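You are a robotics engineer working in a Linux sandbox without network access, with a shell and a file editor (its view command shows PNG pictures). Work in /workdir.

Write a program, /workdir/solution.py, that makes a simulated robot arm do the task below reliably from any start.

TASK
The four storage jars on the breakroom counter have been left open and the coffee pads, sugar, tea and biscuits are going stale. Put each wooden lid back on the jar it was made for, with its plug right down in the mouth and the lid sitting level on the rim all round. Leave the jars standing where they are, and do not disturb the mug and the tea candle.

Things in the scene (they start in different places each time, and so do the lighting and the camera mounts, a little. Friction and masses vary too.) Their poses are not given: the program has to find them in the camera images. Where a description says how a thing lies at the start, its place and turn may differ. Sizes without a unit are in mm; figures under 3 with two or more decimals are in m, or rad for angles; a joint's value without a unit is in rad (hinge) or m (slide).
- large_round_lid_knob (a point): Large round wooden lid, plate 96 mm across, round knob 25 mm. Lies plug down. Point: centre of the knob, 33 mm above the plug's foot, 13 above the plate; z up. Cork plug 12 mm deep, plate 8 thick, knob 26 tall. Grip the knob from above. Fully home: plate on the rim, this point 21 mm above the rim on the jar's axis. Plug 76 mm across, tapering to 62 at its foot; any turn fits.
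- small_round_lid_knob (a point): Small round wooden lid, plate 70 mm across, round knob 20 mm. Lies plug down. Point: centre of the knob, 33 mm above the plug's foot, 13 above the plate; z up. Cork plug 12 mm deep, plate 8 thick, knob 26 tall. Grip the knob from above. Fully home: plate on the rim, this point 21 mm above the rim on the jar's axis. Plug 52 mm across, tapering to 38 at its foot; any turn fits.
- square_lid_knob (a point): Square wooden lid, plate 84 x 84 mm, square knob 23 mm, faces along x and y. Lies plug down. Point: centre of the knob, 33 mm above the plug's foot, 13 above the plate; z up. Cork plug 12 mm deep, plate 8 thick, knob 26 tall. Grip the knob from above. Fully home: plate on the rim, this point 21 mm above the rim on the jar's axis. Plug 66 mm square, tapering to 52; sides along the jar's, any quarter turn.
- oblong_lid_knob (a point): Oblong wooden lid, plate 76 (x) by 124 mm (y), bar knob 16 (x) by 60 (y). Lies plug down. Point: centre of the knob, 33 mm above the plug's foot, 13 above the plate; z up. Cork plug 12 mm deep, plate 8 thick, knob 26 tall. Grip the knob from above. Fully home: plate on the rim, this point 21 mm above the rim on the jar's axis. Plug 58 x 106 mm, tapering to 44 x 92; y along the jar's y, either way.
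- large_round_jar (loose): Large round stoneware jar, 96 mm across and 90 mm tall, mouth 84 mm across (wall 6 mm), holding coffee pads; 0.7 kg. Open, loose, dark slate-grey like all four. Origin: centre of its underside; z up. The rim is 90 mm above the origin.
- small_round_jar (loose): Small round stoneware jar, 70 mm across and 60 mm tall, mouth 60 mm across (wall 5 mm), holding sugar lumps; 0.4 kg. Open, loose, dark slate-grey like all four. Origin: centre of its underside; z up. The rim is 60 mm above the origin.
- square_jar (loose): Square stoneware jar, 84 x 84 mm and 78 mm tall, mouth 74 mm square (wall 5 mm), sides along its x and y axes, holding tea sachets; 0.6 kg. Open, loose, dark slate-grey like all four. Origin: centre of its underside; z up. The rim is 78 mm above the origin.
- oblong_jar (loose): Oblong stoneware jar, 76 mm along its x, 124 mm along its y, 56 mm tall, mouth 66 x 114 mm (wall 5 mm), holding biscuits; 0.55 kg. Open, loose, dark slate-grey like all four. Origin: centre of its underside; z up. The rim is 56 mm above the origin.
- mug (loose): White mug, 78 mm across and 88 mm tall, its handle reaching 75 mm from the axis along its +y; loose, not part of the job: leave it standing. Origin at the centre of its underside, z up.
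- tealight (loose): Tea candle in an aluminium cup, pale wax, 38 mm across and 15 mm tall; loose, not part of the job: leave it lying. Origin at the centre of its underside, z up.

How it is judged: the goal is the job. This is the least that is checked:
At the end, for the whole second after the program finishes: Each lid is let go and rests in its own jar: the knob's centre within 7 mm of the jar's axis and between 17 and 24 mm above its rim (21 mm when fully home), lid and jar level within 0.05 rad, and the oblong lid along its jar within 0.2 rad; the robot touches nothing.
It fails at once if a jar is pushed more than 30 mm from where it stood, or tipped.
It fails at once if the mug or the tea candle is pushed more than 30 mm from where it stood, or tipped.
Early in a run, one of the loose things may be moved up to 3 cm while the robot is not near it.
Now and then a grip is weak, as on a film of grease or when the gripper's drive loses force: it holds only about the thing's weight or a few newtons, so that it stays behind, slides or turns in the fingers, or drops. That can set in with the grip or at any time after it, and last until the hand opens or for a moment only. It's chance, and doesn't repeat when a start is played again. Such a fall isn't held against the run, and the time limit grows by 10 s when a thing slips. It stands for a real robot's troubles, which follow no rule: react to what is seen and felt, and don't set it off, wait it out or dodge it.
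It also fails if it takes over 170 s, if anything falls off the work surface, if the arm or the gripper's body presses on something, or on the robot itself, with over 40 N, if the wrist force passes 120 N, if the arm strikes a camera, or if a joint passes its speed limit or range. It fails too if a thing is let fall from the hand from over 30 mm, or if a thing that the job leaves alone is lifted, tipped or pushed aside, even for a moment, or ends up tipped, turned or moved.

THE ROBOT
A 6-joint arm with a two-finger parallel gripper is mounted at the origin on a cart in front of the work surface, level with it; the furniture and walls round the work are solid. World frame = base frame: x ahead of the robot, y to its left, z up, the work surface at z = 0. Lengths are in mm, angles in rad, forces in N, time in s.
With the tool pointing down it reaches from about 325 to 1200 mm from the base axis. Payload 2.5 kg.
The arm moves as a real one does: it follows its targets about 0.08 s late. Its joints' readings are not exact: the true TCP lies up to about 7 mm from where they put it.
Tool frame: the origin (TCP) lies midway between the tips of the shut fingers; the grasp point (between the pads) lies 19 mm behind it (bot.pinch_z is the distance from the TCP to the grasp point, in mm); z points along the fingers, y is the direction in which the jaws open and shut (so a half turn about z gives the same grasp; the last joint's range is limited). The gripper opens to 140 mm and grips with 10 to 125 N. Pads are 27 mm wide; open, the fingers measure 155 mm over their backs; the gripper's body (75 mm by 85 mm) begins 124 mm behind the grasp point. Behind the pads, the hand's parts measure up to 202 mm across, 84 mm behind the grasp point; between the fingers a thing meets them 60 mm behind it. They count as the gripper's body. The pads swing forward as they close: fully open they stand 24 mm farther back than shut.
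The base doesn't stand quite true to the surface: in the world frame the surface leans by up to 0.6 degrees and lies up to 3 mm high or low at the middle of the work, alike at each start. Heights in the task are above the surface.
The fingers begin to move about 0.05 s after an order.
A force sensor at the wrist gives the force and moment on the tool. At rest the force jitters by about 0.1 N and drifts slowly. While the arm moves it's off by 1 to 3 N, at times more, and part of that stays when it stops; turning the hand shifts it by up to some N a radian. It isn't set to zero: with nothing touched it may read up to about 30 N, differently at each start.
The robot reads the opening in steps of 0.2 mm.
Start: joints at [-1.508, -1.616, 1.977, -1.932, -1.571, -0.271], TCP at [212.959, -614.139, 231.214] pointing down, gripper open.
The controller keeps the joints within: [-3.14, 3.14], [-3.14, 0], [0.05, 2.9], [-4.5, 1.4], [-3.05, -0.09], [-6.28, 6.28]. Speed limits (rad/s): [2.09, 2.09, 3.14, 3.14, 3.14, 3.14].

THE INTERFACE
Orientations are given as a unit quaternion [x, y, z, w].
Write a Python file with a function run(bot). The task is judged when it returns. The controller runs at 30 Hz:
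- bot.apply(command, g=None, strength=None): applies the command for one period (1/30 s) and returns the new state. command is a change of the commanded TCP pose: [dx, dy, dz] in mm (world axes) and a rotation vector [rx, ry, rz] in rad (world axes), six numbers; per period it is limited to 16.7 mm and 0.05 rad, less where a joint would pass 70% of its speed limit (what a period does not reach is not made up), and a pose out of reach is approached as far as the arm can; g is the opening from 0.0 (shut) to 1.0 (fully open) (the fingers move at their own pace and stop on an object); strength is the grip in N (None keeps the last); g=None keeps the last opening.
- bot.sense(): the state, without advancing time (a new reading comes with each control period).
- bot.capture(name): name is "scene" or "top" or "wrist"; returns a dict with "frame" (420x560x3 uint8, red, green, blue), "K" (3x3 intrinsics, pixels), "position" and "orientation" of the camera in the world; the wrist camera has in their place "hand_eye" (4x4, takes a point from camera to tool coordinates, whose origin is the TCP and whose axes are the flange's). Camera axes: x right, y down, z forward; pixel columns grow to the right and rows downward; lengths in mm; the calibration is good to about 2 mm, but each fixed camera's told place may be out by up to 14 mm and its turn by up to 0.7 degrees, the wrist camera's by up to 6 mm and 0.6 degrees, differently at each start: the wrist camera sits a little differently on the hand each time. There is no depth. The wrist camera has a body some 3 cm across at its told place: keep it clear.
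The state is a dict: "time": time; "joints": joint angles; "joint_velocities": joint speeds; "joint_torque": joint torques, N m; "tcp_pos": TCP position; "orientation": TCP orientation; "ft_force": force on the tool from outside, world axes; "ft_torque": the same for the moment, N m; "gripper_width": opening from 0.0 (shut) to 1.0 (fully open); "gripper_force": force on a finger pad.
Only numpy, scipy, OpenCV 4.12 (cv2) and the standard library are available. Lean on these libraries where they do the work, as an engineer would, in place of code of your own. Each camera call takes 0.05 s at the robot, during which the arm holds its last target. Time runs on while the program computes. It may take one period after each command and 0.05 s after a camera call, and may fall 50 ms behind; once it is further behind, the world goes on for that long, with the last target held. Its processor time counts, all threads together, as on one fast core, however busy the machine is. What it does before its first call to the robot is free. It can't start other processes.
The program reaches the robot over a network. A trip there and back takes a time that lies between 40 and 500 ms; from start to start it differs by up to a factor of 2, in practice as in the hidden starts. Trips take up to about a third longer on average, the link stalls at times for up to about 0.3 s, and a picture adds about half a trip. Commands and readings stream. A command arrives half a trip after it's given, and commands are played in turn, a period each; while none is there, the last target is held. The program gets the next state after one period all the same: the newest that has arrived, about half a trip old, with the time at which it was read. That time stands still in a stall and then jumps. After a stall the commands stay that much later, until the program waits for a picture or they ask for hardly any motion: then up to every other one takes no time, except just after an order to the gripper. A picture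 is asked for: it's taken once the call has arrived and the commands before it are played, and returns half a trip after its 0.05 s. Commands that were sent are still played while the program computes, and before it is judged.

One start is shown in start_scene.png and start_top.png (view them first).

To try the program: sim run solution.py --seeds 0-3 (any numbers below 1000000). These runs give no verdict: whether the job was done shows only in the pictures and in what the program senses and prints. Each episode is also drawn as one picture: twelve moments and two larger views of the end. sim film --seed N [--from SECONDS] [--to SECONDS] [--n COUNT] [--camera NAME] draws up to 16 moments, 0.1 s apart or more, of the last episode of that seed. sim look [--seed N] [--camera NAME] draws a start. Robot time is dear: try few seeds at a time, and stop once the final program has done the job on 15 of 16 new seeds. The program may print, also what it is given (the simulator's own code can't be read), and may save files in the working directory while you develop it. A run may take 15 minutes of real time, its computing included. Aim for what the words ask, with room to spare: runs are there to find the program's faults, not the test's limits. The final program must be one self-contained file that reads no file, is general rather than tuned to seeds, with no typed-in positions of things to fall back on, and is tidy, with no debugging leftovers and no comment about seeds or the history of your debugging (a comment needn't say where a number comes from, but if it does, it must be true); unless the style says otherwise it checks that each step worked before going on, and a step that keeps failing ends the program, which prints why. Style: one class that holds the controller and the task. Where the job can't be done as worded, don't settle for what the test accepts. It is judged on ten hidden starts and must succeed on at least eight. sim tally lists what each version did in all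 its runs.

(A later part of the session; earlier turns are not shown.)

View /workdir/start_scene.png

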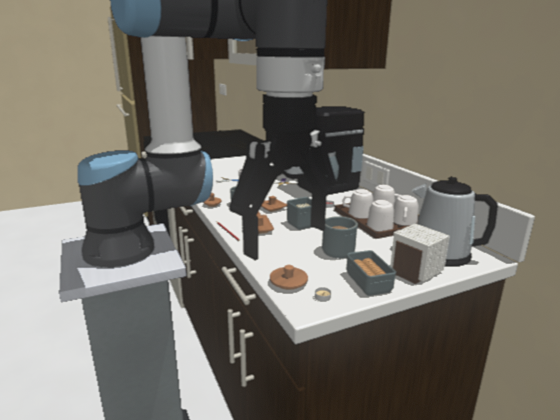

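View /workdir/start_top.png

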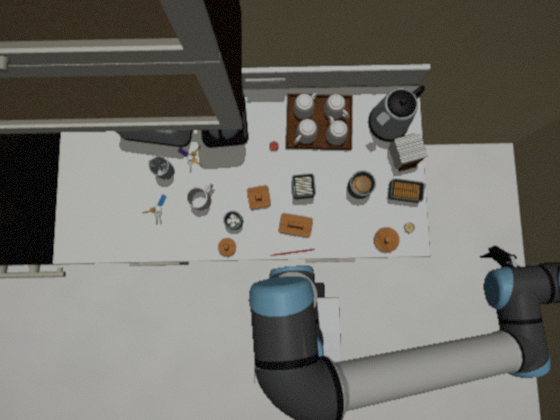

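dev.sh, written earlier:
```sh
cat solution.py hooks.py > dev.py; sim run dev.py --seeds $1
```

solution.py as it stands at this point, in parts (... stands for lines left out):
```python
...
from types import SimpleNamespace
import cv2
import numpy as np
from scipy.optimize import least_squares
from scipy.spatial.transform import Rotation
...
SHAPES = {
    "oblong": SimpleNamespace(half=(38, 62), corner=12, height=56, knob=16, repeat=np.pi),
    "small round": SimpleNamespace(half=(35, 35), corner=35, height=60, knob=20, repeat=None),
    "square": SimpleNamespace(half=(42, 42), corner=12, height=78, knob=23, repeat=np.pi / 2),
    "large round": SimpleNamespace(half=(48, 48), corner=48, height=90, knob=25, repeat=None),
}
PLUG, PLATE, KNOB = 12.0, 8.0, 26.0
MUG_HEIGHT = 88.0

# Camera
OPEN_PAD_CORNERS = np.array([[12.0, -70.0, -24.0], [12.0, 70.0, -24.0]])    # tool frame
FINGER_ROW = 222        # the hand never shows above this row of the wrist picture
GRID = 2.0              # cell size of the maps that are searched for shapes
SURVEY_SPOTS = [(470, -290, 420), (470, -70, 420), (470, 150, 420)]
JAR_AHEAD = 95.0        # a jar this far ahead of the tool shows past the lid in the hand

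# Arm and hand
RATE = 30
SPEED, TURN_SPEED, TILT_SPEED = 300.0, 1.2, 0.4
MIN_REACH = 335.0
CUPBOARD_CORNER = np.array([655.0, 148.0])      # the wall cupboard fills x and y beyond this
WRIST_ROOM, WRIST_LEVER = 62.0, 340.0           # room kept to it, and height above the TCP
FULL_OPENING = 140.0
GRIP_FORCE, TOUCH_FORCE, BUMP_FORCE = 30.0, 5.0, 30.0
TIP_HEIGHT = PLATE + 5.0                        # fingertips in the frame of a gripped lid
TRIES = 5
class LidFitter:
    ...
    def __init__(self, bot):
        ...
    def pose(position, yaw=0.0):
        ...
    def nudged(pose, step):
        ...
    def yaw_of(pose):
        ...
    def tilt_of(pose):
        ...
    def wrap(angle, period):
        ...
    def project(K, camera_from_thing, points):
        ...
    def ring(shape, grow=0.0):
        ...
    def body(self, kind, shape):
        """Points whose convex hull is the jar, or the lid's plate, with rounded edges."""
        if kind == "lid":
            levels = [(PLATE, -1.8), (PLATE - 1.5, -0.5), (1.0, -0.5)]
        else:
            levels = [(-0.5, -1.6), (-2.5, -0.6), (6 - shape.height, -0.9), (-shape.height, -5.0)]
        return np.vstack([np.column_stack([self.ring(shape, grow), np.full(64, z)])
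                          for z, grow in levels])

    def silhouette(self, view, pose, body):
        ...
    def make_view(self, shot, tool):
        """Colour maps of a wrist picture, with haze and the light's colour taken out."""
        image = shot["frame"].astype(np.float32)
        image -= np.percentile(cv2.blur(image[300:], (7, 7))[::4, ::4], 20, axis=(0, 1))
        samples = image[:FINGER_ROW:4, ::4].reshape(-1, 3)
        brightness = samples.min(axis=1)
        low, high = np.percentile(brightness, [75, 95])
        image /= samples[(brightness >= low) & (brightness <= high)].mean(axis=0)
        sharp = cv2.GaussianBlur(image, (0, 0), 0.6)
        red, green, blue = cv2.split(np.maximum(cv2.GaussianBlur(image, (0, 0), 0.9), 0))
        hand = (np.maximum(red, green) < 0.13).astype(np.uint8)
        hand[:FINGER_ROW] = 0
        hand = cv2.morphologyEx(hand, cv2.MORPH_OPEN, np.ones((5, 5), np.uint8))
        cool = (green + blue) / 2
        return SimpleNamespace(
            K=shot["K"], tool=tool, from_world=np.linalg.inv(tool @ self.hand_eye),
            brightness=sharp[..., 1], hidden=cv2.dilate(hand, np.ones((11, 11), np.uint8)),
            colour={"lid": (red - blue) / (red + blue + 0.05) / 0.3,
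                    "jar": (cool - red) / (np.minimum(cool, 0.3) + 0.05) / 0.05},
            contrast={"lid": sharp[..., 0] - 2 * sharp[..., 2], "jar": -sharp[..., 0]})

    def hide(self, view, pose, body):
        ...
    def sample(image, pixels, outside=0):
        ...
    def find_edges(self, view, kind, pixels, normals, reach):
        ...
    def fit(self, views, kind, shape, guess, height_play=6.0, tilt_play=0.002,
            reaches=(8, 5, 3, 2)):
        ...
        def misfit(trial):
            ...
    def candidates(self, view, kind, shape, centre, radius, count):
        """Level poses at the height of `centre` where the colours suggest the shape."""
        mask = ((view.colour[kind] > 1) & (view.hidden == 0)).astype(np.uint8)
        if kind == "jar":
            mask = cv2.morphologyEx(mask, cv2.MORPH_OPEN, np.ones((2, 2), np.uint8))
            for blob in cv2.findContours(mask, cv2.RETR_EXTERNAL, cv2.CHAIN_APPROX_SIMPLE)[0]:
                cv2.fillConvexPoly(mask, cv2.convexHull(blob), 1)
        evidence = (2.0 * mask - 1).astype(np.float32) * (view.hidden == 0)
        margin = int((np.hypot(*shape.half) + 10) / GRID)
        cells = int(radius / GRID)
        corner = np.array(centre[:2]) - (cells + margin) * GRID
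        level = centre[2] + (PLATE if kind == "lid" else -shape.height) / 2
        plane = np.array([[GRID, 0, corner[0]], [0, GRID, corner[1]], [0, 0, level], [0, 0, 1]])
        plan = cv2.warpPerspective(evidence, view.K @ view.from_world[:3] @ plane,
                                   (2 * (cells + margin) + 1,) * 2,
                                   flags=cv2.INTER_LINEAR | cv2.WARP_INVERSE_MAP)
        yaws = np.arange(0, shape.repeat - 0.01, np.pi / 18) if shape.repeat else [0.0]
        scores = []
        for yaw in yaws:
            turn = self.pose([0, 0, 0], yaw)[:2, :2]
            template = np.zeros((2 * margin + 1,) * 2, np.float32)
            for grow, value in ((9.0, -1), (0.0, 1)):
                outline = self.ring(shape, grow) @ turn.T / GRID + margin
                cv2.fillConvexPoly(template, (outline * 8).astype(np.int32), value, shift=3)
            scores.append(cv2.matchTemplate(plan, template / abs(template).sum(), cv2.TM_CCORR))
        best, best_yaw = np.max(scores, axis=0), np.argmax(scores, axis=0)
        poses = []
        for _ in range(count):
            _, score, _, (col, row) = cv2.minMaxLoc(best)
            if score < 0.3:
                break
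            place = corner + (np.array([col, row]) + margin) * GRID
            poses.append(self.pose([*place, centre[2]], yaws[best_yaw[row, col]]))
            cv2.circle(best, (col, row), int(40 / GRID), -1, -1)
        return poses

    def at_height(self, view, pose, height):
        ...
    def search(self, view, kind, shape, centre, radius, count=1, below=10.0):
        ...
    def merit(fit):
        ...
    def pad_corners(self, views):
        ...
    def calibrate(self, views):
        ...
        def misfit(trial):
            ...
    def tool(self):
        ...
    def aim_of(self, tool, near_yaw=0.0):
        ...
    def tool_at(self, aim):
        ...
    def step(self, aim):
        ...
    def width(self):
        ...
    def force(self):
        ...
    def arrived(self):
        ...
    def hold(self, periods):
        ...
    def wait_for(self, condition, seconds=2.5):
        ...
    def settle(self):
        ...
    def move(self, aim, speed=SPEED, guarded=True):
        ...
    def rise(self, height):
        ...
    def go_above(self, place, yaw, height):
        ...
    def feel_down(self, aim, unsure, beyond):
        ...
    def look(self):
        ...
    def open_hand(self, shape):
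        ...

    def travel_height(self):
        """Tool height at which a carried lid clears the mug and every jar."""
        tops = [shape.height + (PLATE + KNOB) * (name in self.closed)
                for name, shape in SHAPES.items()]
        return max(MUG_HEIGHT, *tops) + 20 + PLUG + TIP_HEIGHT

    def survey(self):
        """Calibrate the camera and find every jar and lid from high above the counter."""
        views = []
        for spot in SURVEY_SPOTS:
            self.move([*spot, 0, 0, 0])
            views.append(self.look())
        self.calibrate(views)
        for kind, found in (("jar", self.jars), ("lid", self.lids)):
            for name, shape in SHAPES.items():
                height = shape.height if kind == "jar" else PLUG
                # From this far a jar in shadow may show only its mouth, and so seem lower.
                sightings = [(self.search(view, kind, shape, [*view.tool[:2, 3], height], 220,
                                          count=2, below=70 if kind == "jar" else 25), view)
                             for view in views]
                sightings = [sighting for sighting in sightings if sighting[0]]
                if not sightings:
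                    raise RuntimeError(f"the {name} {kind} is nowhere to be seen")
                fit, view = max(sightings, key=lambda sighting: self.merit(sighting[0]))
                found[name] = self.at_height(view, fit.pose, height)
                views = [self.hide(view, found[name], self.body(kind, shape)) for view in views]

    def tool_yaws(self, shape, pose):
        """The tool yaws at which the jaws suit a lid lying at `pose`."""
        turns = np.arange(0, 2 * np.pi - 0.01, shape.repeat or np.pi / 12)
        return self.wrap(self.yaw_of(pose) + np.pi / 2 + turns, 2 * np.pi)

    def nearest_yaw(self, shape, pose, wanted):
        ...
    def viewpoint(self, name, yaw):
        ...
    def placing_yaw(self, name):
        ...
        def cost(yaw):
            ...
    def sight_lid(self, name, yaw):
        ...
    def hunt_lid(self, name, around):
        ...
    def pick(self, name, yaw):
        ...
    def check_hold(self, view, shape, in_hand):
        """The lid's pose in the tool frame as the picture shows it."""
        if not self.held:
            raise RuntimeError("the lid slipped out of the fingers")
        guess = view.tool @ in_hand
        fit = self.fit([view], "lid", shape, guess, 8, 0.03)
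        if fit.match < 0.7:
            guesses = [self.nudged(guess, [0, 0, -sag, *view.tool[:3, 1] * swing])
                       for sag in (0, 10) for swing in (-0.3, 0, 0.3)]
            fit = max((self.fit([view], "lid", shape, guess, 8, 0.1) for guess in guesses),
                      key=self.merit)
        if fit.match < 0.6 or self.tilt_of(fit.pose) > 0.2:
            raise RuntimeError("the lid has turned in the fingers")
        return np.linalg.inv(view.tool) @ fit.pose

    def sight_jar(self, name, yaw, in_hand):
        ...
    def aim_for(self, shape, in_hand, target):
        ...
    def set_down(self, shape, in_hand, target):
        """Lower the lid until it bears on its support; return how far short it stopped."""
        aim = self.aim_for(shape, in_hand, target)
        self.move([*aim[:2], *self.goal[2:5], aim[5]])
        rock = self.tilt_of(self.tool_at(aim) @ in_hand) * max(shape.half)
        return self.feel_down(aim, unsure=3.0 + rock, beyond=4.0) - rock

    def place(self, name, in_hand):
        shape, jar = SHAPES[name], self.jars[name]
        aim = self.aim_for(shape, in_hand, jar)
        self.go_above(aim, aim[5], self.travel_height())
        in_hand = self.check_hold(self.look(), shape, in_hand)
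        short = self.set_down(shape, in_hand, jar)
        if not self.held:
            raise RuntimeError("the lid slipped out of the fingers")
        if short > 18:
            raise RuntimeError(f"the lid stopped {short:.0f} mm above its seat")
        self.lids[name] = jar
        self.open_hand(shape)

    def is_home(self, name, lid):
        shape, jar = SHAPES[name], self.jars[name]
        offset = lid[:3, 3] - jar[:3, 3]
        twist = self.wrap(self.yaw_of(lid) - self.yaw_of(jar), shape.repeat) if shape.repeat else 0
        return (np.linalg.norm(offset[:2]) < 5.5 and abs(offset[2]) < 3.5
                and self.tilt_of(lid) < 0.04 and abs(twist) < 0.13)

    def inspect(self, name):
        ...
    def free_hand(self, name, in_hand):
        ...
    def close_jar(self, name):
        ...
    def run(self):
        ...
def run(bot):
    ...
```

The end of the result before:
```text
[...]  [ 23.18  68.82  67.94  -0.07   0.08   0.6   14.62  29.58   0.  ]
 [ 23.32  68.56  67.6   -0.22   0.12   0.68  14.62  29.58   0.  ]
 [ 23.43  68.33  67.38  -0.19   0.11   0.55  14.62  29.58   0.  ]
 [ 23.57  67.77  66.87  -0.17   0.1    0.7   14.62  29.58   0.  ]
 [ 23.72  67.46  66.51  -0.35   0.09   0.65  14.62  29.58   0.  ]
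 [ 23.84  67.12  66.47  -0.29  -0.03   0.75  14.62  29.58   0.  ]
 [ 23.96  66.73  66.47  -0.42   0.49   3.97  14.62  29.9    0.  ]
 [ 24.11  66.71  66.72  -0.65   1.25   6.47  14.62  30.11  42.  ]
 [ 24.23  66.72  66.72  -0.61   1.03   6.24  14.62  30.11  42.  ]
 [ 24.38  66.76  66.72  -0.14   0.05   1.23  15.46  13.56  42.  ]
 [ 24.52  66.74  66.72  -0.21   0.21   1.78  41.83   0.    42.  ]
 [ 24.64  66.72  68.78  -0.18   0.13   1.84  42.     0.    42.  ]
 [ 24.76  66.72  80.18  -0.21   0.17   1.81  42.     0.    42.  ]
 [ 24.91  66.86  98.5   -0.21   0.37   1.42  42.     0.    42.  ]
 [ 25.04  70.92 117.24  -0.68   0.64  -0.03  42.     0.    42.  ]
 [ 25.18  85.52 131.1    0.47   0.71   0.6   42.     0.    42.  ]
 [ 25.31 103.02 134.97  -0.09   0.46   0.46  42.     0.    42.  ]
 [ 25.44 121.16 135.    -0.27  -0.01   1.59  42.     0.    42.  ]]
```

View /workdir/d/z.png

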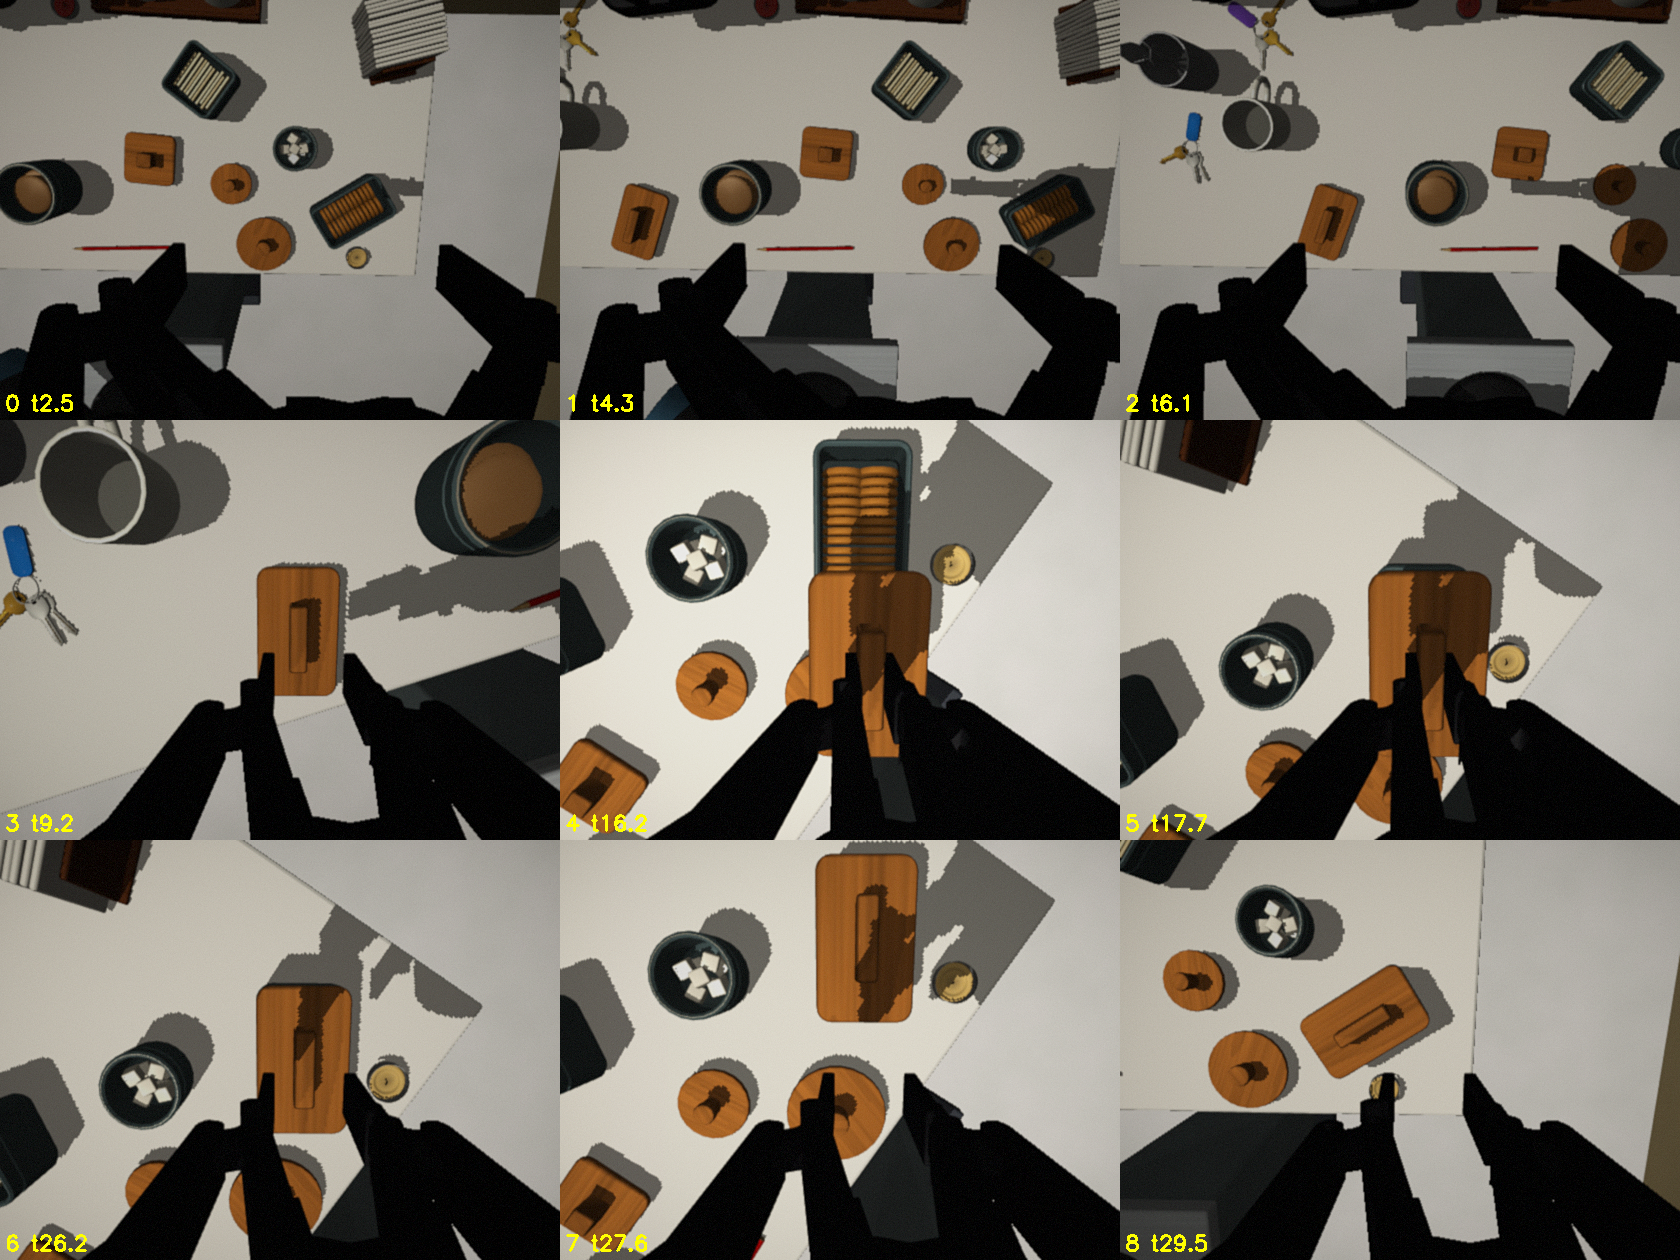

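```bash
cd /workdir; python3 - <<'E'
s=open('solution.py').read()
s=s.replace('''        self.lids[name] = jar
        self.open_hand(shape)
''','''        if abs(short) < 7:      # touch tells the rim's height better than sight
            self.jars[name] = self.nudged(jar, [0, 0, short, 0, 0, 0])
        self.lids[name] = self.jars[name]
        self.open_hand(shape)
''').replace("beyond=4.0) - rock","beyond=6.0) - rock")
s=s.replace('''        fit = self.fit([view], "lid", shape, guess, 8, 0.03)
''','''        fit = self.fit([view], "lid", shape, guess, 8, 0.005)
''').replace('''            fit = max((self.fit([view], "lid", shape, guess, 8, 0.1) for guess in guesses),
                      key=self.merit)
        if fit.match < 0.6 or''','''            swung = max((self.fit([view], "lid", shape, guess, 8, 0.1) for guess in guesses),
                        key=self.merit)
            if swung.match > fit.match + 0.15:
                fit = swung
        if fit.match < 0.45 or''')
open('solution.py','w').write(s)
E
sh dev.sh 11; sh dev.sh 13
```

```text
seed 11: ran (81.91 s, 0.69 s of it while the program computed)
  peaks (forces smoothed over 0.04 s; joint_speed as a share of its limit): {'wrist_N': 14.11, 'joint_speed': 0.38}
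  printed:
    6.0 survey [ 2.6 -1.8 -2.2] [[448.0, 266.0], [405.0, -304.0], [623.0, -262.0], [536.0, -24.0], [497.0, -370.0], [423.0, -179.0], [565.0, 140.0], [452.0, 80.0]]
    9.7  lid True [ 499.  -367.9    9.9] y161.9 t0.0 m0.97 s0.76 yaw 72
    16.2  hold [ 0.8  0.  13.1] y-90.2 t0.0 m0.75 s0.66 w14.4 f30.2
    16.2  jar [448.1 268.   55.7] y160.9 t0.0 m0.99 s0.71
    17.6  hold [ 1.   0.  12.8] y-90.1 t0.0 m0.97 s0.66 w14.4 f30.2
    23.1  feel left -3.7 [-1.2 -0.1  8.6]
    26.5  home True [ 0.6 -0.8 -1. ] [448.7 267.2  51. ] y160.9 t1.2 m0.98 s0.85
    oblong lid: home at 27 s
    29.5  lid True [ 422.3 -175.2    6.2] y-0.0 t0.0 m1.00 s0.92 yaw -60
    34.5  hold [-0.2  0.3 14.5] y-60.0 t0.2 m1.00 s0.68 w17.6 f33.4
    34.5  jar [ 406.2 -299.6   60.4] y-0.0 t0.0 m0.99 s1.00
    35.8  hold [-0.1  0.2 14.6] y-60.0 t0.2 m0.98 s0.69 w17.6 f33.4
    41.5  feel left -4.3 [-0.2  1.   6.9]
    44.9  home True [-0.1 -0.9  0.3] [ 406.1 -300.4   56.2] y-0.0 t1.9 m0.99 s0.92
    small round lid: home at 45 s
    47.5  lid True [565.6 142.3   8.3] y15.9 t0.0 m0.99 s0.90 yaw 16
    54.0  hold [ 0.3  0.2 12.9] y-0.2 t0.0 m1.00 s0.62 w21.5 f29.3
    54.0  jar [ 623.8 -260.4   78.4] y12.2 t0.0 m0.99 s1.00
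    55.3  hold [ 0.4  0.2 12.8] y-0.2 t0.0 m1.00 s0.67 w21.5 f29.3
    59.4  feel left -2.3 [-0.6  0.6  5.2]
    62.8  home True [-0.4 -0.6 -1.3] [ 623.4 -261.    74.8] y12.2 t1.6 m0.99 s0.85
    square lid: home at 63 s
    65.4  lid True [452.1  82.7   6.6] y0.0 t0.0 m1.00 s0.92 yaw 0
    70.7  hold [ 0.   0.4 12.3] y0.0 t0.0 m0.92 s0.68 w23.0 f29.3
    70.7  jar [531.5 -22.1  89.6] y0.0 t0.0 m0.80 s0.93
    72.1  hold [ 0.2  0.3 12.1] y0.0 t0.2 m0.98 s0.68 w23.0 f29.3
    77.0  feel left -3.5 [-1.1  0.4  6.6]
    80.4  home True [ 0.1 -0.7 -0.5] [531.6 -22.9  85.4] y-0.0 t1.2 m0.99 s0.89
    large round lid: home at 80 s
    d/r222734.pkl
seed 11 drawn, picture: /workdir/pics/film_9_11.png
1 run
seed 13: ran (7.63 s, 0.24 s of it while the program computed)
  peaks (forces smoothed over 0.04 s; joint_speed as a share of its limit): {'wrist_N': 1.98, 'joint_speed': 0.31}
  printed:
    Stopped: the square jar is nowhere to be seen
    d/r222747.pkl
seed 13 drawn, picture: /workdir/pics/film_10_13.png
1 run
```

```bash
cd /workdir; sed -i 's/levels = \[(-0.5, -1.6), (-2.5, -0.6), (6 - shape.height, -0.9), (-shape.height, -5.0)\]/levels = [(-0.5, -1.1), (-2.5, -0.1), (6 - shape.height, -1.0), (-shape.height, -5.0)]/' solution.py
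cat > t5.py <<'E'
import pickle,sys
from solution import *
np.set_printoptions(linewidth=200,precision=1,suppress=True)
sh=pickle.load(open(sys.argv[1],'rb'))[0]
L=LidFitter.__new__(LidFitter); L.hand_eye=sh[0][0]['hand_eye']
V=[L.make_view(s[0],s[1]) for s in sh[:3]]; L.calibrate(V)
shape=SHAPES[sys.argv[2]]
for v in V:
  for g in L.candidates(v,'jar',shape,[*v.tool[:2,3],shape.height],220,4):
    r=L.fit([v],'jar',shape,g,reaches=(8,5,3)); r2=L.fit([v],'jar',shape,L.at_height(v,r.pose,shape.height),reaches=(3,2,2))
    print(g[:3,3],np.degrees(L.yaw_of(g)),r.pose[:3,3],r.match,r2.pose[:3,3],r2.match,r2.seen)
  print()
v=V[0]
cv2.imwrite('d/z.png',cv2.resize(np.hstack([sh[0][0]['frame'][:260,:,::-1],cv2.cvtColor(np.clip(v.colour['jar'][:260]*127,0,255).astype('uint8'),8)]),None,fx=1.7,fy=1.7))
E
python3 t5.py d/r222747.pkl square
```

View /workdir/d/z.png

```text
[ 556. -104.   78.] 80.0 [ 556.6 -122.1  130.4] 0.28125 [ 557.9 -104.9   79.9] 0.3854166666666667 1.0
[ 446. -322.   78.] 50.00000000000001 [ 446. -322.   78.] 0.0 [ 446. -322.   78.] 0.0 1.0
[ 338. -216.   78.] 50.00000000000001 [ 338. -216.   78.] 0.020833333333333332 [ 338. -216.   78.] 0.020833333333333332 1.0
[ 640. -510.   78.] 50.00000000000001 [ 640. -510.   78.] 0.0 [ 640. -510.   78.] 0.0 1.0

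[ 558. -116.   78.] 80.0 [ 553.2 -108.4  119.5] 0.3333333333333333 [ 555.8 -109.5   96.3] 0.3541666666666667 1.0
[270.  58.  78.] 0.0 [261.7  60.3  80.4] 0.23170731707317074 [260.5  46.4  78.6] 0.19148936170212766 0.9791666666666666
[ 264. -276.   78.] 0.0 [ 257.5 -284.4   79.7] 0.22784810126582278 [ 257.1 -293.9   78.7] 0.23076923076923078 0.8125
[268. -78.  78.] 0.0 [258.3 -71.1  79.1] 0.19791666666666666 [258.1 -71.1  78.6] 0.19791666666666666 1.0

[584. 176.  78.] 80.0 [589.2 174.5  -5.5] 0.71875 [589.  176.3  37.8] 0.46875 1.0
[592. 216.  78.] 80.0 [596.3 226.   -7.5] 0.71875 [594.8 218.8  38.2] 0.4583333333333333 1.0
[274. 278.  78.] 0.0 [265.7 269.5  79.4] 0.2 [265.2 260.   78.4] 0.1875 1.0
[268. -54.  78.] 0.0 [261.2 -70.1  79.2] 0.22784810126582278 [261.  -76.5  78.8] 0.2236842105263158 0.7916666666666666
```

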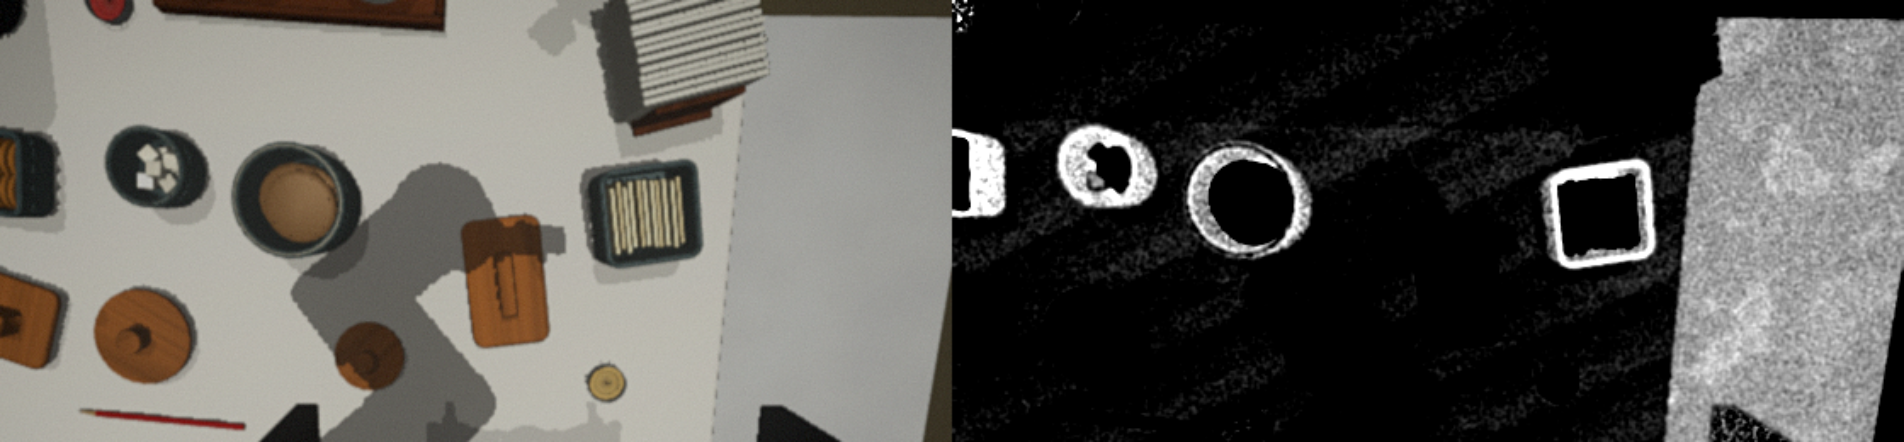

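```bash
cd /workdir; python3 - <<'E'
s=open('solution.py').read()
s=s.replace('''        cool = (green + blue) / 2
''','''        cool = (green + blue) / 2
        wood = (red - blue) / (red + blue + 0.05)
        slate = (cool - red) / (np.minimum(cool, 0.3) + 0.05) * np.clip((0.8 - cool) / 0.4, 0, 1)
''').replace('''            colour={"lid": (red - blue) / (red + blue + 0.05) / 0.3,
                    "jar": (cool - red) / (np.minimum(cool, 0.3) + 0.05) / 0.05},
''','''            colour={"lid": wood / 0.3, "jar": slate / 0.05},    # above 1 where it applies
''')
s=s.replace('''            for blob in cv2.findContours(mask, cv2.RETR_EXTERNAL, cv2.CHAIN_APPROX_SIMPLE)[0]:
                cv2.fillConvexPoly(mask, cv2.convexHull(blob), 1)
''','''            scale = view.K[0, 0] / np.linalg.norm((view.from_world @ [*centre, 1])[:3])
            for blob in cv2.findContours(mask, cv2.RETR_LIST, cv2.CHAIN_APPROX_SIMPLE)[0]:
                if cv2.minEnclosingCircle(blob)[1] < 110 * scale:   # a wall round its contents
                    cv2.fillConvexPoly(mask, cv2.convexHull(blob), 1)
''')
s=s.replace('''SURVEY_SPOTS = [(470, -290, 420), (470, -70, 420), (470, 150, 420)]
''','''SURVEY_PASSES = [
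    [(470, -290, 420), (470, -70, 420), (470, 150, 420)],
    [(x, y * side, 280) for x, side in ((510, 1), (400, -1)) for y in (340, 115, -115, -340)],
]
''')
a=s.index("    def survey("); b=s.index("    def tool_yaws")
s=s[:a]+'''    def spot(self, views, kind, name):
        """The best sighting of an upright jar or lid in survey views, or None."""
        shape = SHAPES[name]
        height = shape.height if kind == "jar" else PLUG
        # From afar a jar in shadow may show only its mouth, and so seem lower than it is.
        below = 70 if kind == "jar" else 25
        sightings = [(fit, view) for view in views if (fit := self.search(
            view, kind, shape, [*view.tool[:2, 3], height], 220, count=3, below=below))]
        if not sightings:
            return None
        fit, view = max(sightings, key=lambda sighting: self.merit(sighting[0]))
        return self.at_height(view, fit.pose, height)

    def survey(self):
        """Calibrate the camera and find every jar and lid from high above the counter."""
        for spots in SURVEY_PASSES:
            views, missing = [], []
            for spot in spots:
                self.move([*spot, 0, 0, 0])
                views.append(self.look())
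            self.calibrate(views)
            for kind, found in (("jar", self.jars), ("lid", self.lids)):
                for name, shape in SHAPES.items():
                    found[name] = self.spot(views, kind, name)
                    if found[name] is None:
                        missing.append(f"{name} {kind}")
                    else:
                        body = self.body(kind, shape)
                        views = [self.hide(view, found[name], body) for view in views]
            if not missing:
                return
        raise RuntimeError(f"cannot find the {', the '.join(missing)}")

'''+s[b:]
s=s.replace('''        offset = lid[:3, 3] - jar[:3, 3]
''','''        offset = (np.linalg.inv(jar) @ lid)[:3, 3]
        aside = np.linalg.norm(offset[:2], np.inf if shape.repeat else 2)
''').replace('''        return (np.linalg.norm(offset[:2]) < 5.5 and abs(offset[2]) < 3.5
                and self.tilt_of(lid) < 0.04 and abs(twist) < 0.13)''','''        return aside < 5 and -5 < offset[2] < 3 and self.tilt_of(lid) < 0.06 and abs(twist) < 0.15''')
open('solution.py','w').write(s)
E
python3 t5.py d/r222747.pkl square; sh dev.sh 13; sh dev.sh 20;  sh dev.sh 8
```

```text
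[ 546. -430.   78.] 9.999999999999998 [ 546.1 -418.5   76.3] 0.8020833333333334 [ 545.9 -418.6   75.6] 0.8125 1.0
[ 556. -104.   78.] 80.0 [ 556.  -123.5  135. ] 0.2604166666666667 [ 557.  -108.1   87.7] 0.3645833333333333 1.0
[ 264. -194.   78.] 0.0 [ 264.1 -194.8   98.3] 0.3229166666666667 [ 264.6 -195.    99.3] 0.3333333333333333 1.0
[ 264. -152.   78.] 0.0 [ 263.8 -159.2   95.7] 0.4647887323943662 [ 263.5 -159.1   95.1] 0.49295774647887325 0.7395833333333334

[ 558. -116.   78.] 80.0 [ 555.1 -109.3   97.8] 0.2708333333333333 [ 556.  -109.5   97.4] 0.34375 1.0
[266. -62.  78.] 0.0 [260.1 -59.3  82.7] 0.3020833333333333 [258.7 -59.6  79.1] 0.28125 1.0
[266.  -6.  78.] 0.0 [289.7 -10.5 159.4] 0.375 [241.3 -15.7  78.2] 0.13541666666666666 1.0
[582. 150.  78.] 80.0 [589.4 200.  -11.5] 0.5416666666666666 [590.4 196.5  33.4] 0.3020833333333333 1.0

[582. 178.  78.] 80.0 [589.2 174.5  -5.7] 0.71875 [589.  176.1  33.8] 0.4479166666666667 1.0
[588. 218.  78.] 80.0 [596.3 226.   -7.2] 0.71875 [594.7 218.8  38.2] 0.46875 1.0
[268.  98.  78.] 0.0 [269.4 100.9 101.1] 0.34375 [269.4 101.1 100.7] 0.3541666666666667 1.0
[266.  46.  78.] 0.0 [290.   64.7 157.8] 0.4270833333333333 [242.2  39.6  78.2] 0.13541666666666666 1.0

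seed 13: ran (158.46 s, 0.8 s of it while the program computed)
  peaks (forces smoothed over 0.04 s; joint_speed as a share of its limit): {'wrist_N': 18.79, 'joint_speed': 0.45}
  printed:
    6.0 survey [-1.8 -2.7  2.9] [[588.0, 197.0], [586.0, 23.0], [546.0, -418.0], [556.0, -111.0], [483.0, -296.0], [409.0, -162.0], [446.0, 192.0], [429.0, 64.0]]
    10.7  lid True [ 496.  -315.5    9.8] y96.7 t0.1 m0.94 s0.84 yaw 7
    16.8  hold [-0.3 -0.1 12.7] y-89.9 t0.2 m0.77 s0.64 w14.6 f30.1
    16.8  jar [586.7 198.7  52.1] y172.4 t0.0 m0.99 s0.71
    18.2  hold [-0.2 -0.1 12.8] y-90.0 t0.6 m1.00 s0.64 w14.6 f30.1
    23.0  feel left 0.4 [-0.5  0.2  6.5]
    26.6  home True [ 0.6 -0.3 -0.2] [587.3 198.4  51.6] y172.4 t1.3 m0.95 s0.84
    oblong lid: home at 27 s
    28.7  lid True [ 407.1 -160.3    6.8] y0.0 t0.0 m1.00 s0.92 yaw 30
    34.0  hold [-0.2  0.  12.1] y30.0 t0.1 m0.97 s0.68 w18.0 f29.2
    34.0  jar [585.8  24.7  54.9] y0.0 t0.0 m0.97 s1.00
    35.4  hold [-0.1  0.  11.9] y30.0 t0.2 m1.00 s0.68 w18.0 f29.2
    39.9  feel left 0.5 [-0.8  0.4  6.7]
    43.3  home True [ 0.7 -0.4 -0.5] [586.5  24.3  54.9] y0.0 t2.1 m0.98 s0.92
    small round lid: home at 43 s
    46.6  lid True [443.8 193.4   8.2] y70.2 t0.1 m0.99 s0.86 yaw -109
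    53.0  hold [-1.  -0.2 13.2] y179.9 t0.6 m1.00 s0.64 w21.5 f29.8
    53.0  jar [ 545.6 -416.5   76.9] y8.3 t0.1 m0.86 s1.00
    54.4  hold [-0.9 -0.2 13.2] y179.9 t0.7 m0.98 s0.64 w21.5 f29.8
    58.3  feel left -0.5 [-0.7  0.8  6.2]
    61.6  home True [-0.1 -0.6  0. ] [ 545.5 -417.1   75.9] y8.2 t1.2 m0.99 s0.86
    square lid: home at 62 s
    64.3  lid True [426.4  64.2   6.8] y-0.0 t0.0 m0.99 s0.90 yaw -0
    70.2  hold [-0.8  0.1 12.5] y0.0 t0.1 m0.97 s0.68 w23.0 f29.3
    71.0  hold [-0.9  0.2 12.5] y0.0 t0.1 m0.98 s0.68 w23.0 f29.3
    71.9  hold [-0.8  0.2 12.5] y0.0 t0.1 m0.98 s0.68 w23.0 f29.3
    large round lid: the jar cannot be made out
    80.7  feel left 0.0 [-2.6  0.8  7.3]
    83.3  lid True [427.   63.1   7. ] y-0.0 t0.0 m1.00 s0.92 yaw 0
    88.9  hold [-0.8  0.1 12.7] y0.0 t0.1 m1.00 s0.68 w23.0 f29.3
    89.8  hold [-0.9  0.1 12.7] y0.0 t0.2 m0.98 s0.68 w23.0 f29.3
    90.6  hold [-0.9  0.1 12.7] y0.0 t0.2 m0.98 s0.68 w23.0 f29.3
    large round lid: the jar cannot be made out
    99.3  feel left 0.0 [-2.3  0.8  7.5]
    101.9  lid True [427.6  62.1   6.9] y0.0 t0.0 m0.99 s0.92 yaw 0
    107.5  hold [-0.8  0.1 12.6] y0.0 t0.1 m0.97 s0.68 w23.0 f29.3
    108.3  hold [-0.8  0.1 12.6] y0.0 t0.2 m0.95 s0.68 w23.0 f29.3
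    109.2  hold [-0.9  0.1 12.7] y0.0 t0.2 m0.97 s0.68 w23.0 f29.3
    large round lid: the jar cannot be made out
    118.0  feel left 0.0 [-2.2  0.7  8.2]
    120.5  lid True [428.2  61.    7.1] y-0.0 t0.0 m0.99 s0.92 yaw 0
    126.1  hold [-0.9  0.1 12.7] y0.0 t0.1 m1.00 s0.68 w23.0 f29.3
    127.0  hold [-0.9  0.1 12.7] y0.0 t0.2 m0.98 s0.68 w23.0 f29.3
    128.0  hold [-0.9  0.1 12.8] y0.0 t0.2 m0.97 s0.68 w23.0 f29.3
    large round lid: the jar cannot be made out
    136.7  feel left -0.0 [-2.1  0.6  8.2]
    139.2  lid True [428.8  60.    6.9] y-0.0 t0.0 m0.99 s0.92 yaw 0
    144.8  hold [-0.8  0.1 12.5] y0.0 t0.1 m0.97 s0.68 w23.0 f29.3
    145.7  hold [-0.9  0.2 12.6] y0.0 t0.2 m0.98 s0.68 w23.0 f29.3
    146.6  hold [-0.8  0.1 12.6] y0.0 t0.2 m1.00 s0.68 w23.0 f29.3
    large round lid: the jar cannot be made out
    155.2  feel left 0.0 [-2.   0.7  7.8]
    Stopped: the large round lid failed 5 times, last because the jar cannot be made out
    d/r222989.pkl
seed 13 drawn, picture: /workdir/pics/film_11_13.png
1 run
seed 20: ran (81.78 s, 1.05 s of it while the program computed)
  peaks (forces smoothed over 0.04 s; joint_speed as a share of its limit): {'wrist_N': 12.82, 'joint_speed': 0.54}
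  printed:
    6.2 survey [-1.5  0.3  2.3] [[594.0, -168.0], [531.0, -420.0], [622.0, 94.0], [478.0, -271.0], [461.0, 318.0], [426.0, -152.0], [491.0, 165.0], [513.0, -45.0]]
    9.4  lid True [462.2 319.2   8. ] y85.0 t0.1 m1.00 s0.85 yaw -5
    16.0  hold [ 0.4  0.2 13.1] y-90.1 t0.2 m0.66 s0.65 w14.4 f29.9
    16.0  jar [ 597.  -167.6   52.7] y51.8 t0.0 m0.93 s0.71
    17.5  hold [ 0.6 -0.  12.9] y-89.9 t0.2 m1.00 s0.65 w14.4 f29.9
    22.2  feel left 1.3 [-0.9  0.5  5.9]
    25.8  home True [-0.6 -0.  -1.1] [ 596.4 -167.6   52.8] y52.0 t0.6 m0.88 s0.84
    oblong lid: home at 26 s
    28.6  lid True [ 408.1 -161.6    7.3] y-0.0 t0.0 m0.99 s1.00 yaw 0
    34.7  hold [ 1.  -0.  12.1] y0.0 t0.0 m1.00 s0.70 w18.0 f29.2
    34.7  jar [ 534.1 -420.6   55.8] y0.0 t0.0 m0.99 s1.00
    36.1  hold [ 1. -0. 12.] y0.0 t0.1 m0.99 s0.70 w18.0 f29.2
    40.6  feel left 1.4 [-0.7  0.8  6.7]
    44.2  home True [-0.5 -0.5 -0.9] [ 533.6 -421.1   56.3] y-0.0 t0.5 m0.97 s0.92
    small round lid: home at 44 s
    47.5  lid True [492.8 167.    9.3] y74.7 t0.0 m0.95 s0.89 yaw -16
    53.2  hold [ 0.4 -0.  13.9] y-89.8 t0.2 m0.98 s0.66 w21.5 f29.3
    53.2  jar [624.8  96.5  74.1] y33.6 t0.0 m0.97 s1.00
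    54.6  hold [ 0.6 -0.  13.6] y-89.9 t0.1 m1.00 s0.66 w21.5 f29.3
    58.6  feel left 1.1 [-1.4  0.2  9.6]
    62.1  home True [ 0.1  0.2 -0.6] [624.8  96.7  74.4] y33.8 t0.7 m0.99 s0.85
    square lid: home at 62 s
    64.5  lid True [514.7 -45.1   7.5] y-0.0 t0.0 m0.96 s0.98 yaw 0
    70.7  hold [ 1.   0.1 12.6] y0.0 t0.0 m1.00 s0.69 w23.0 f29.3
    70.7  jar [ 480.2 -271.9   86.3] y0.0 t0.0 m0.58 s1.00
    72.1  hold [ 1.   0.1 12.4] y0.0 t0.1 m1.00 s0.69 w23.0 f29.3
    76.5  feel left 0.7 [-1.1  1.6  9.4]
    80.2  home True [-0.5 -0.6 -1. ] [ 479.7 -272.5   85.9] y0.0 t0.9 m0.96 s0.89
    large round lid: home at 80 s
    d/r223090.pkl
seed 20 drawn, picture: /workdir/pics/film_12_20.png
1 run
seed 8: ran (25.4 s, 1.82 s of it while the program computed)
  peaks (forces smoothed over 0.04 s; joint_speed as a share of its limit): {'wrist_N': 3.87, 'joint_speed': 0.37}
  printed:
    Stopped: cannot find the small round jar, the large round jar
    d/r223122.pkl
seed 8 drawn, picture: /workdir/pics/film_13_8.png
1 run
```

```bash
cd /workdir; cat > t6.py <<'E'
import pickle,sys
from solution import *
L=LidFitter.__new__(LidFitter); rows=[]
for f,i in (('d/r222989.pkl',19),('d/r223090.pkl',19),('d/r223122.pkl',0),('d/r223122.pkl',2),('d/r223122.pkl',5)):
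    s=pickle.load(open(f,'rb'))[0][i]; L.hand_eye=s[3]; v=L.make_view(s[0],s[1])
    rows.append(cv2.resize(np.hstack([s[0]['frame'][:250,:,::-1],cv2.cvtColor(np.clip(v.colour['jar'][:250]*80+80,0,255).astype('uint8'),8)]),None,fx=1.6,fy=1.6))
cv2.imwrite('d/z.png',np.vstack(rows))
E
python3 t6.py
```

View /workdir/d/z.png

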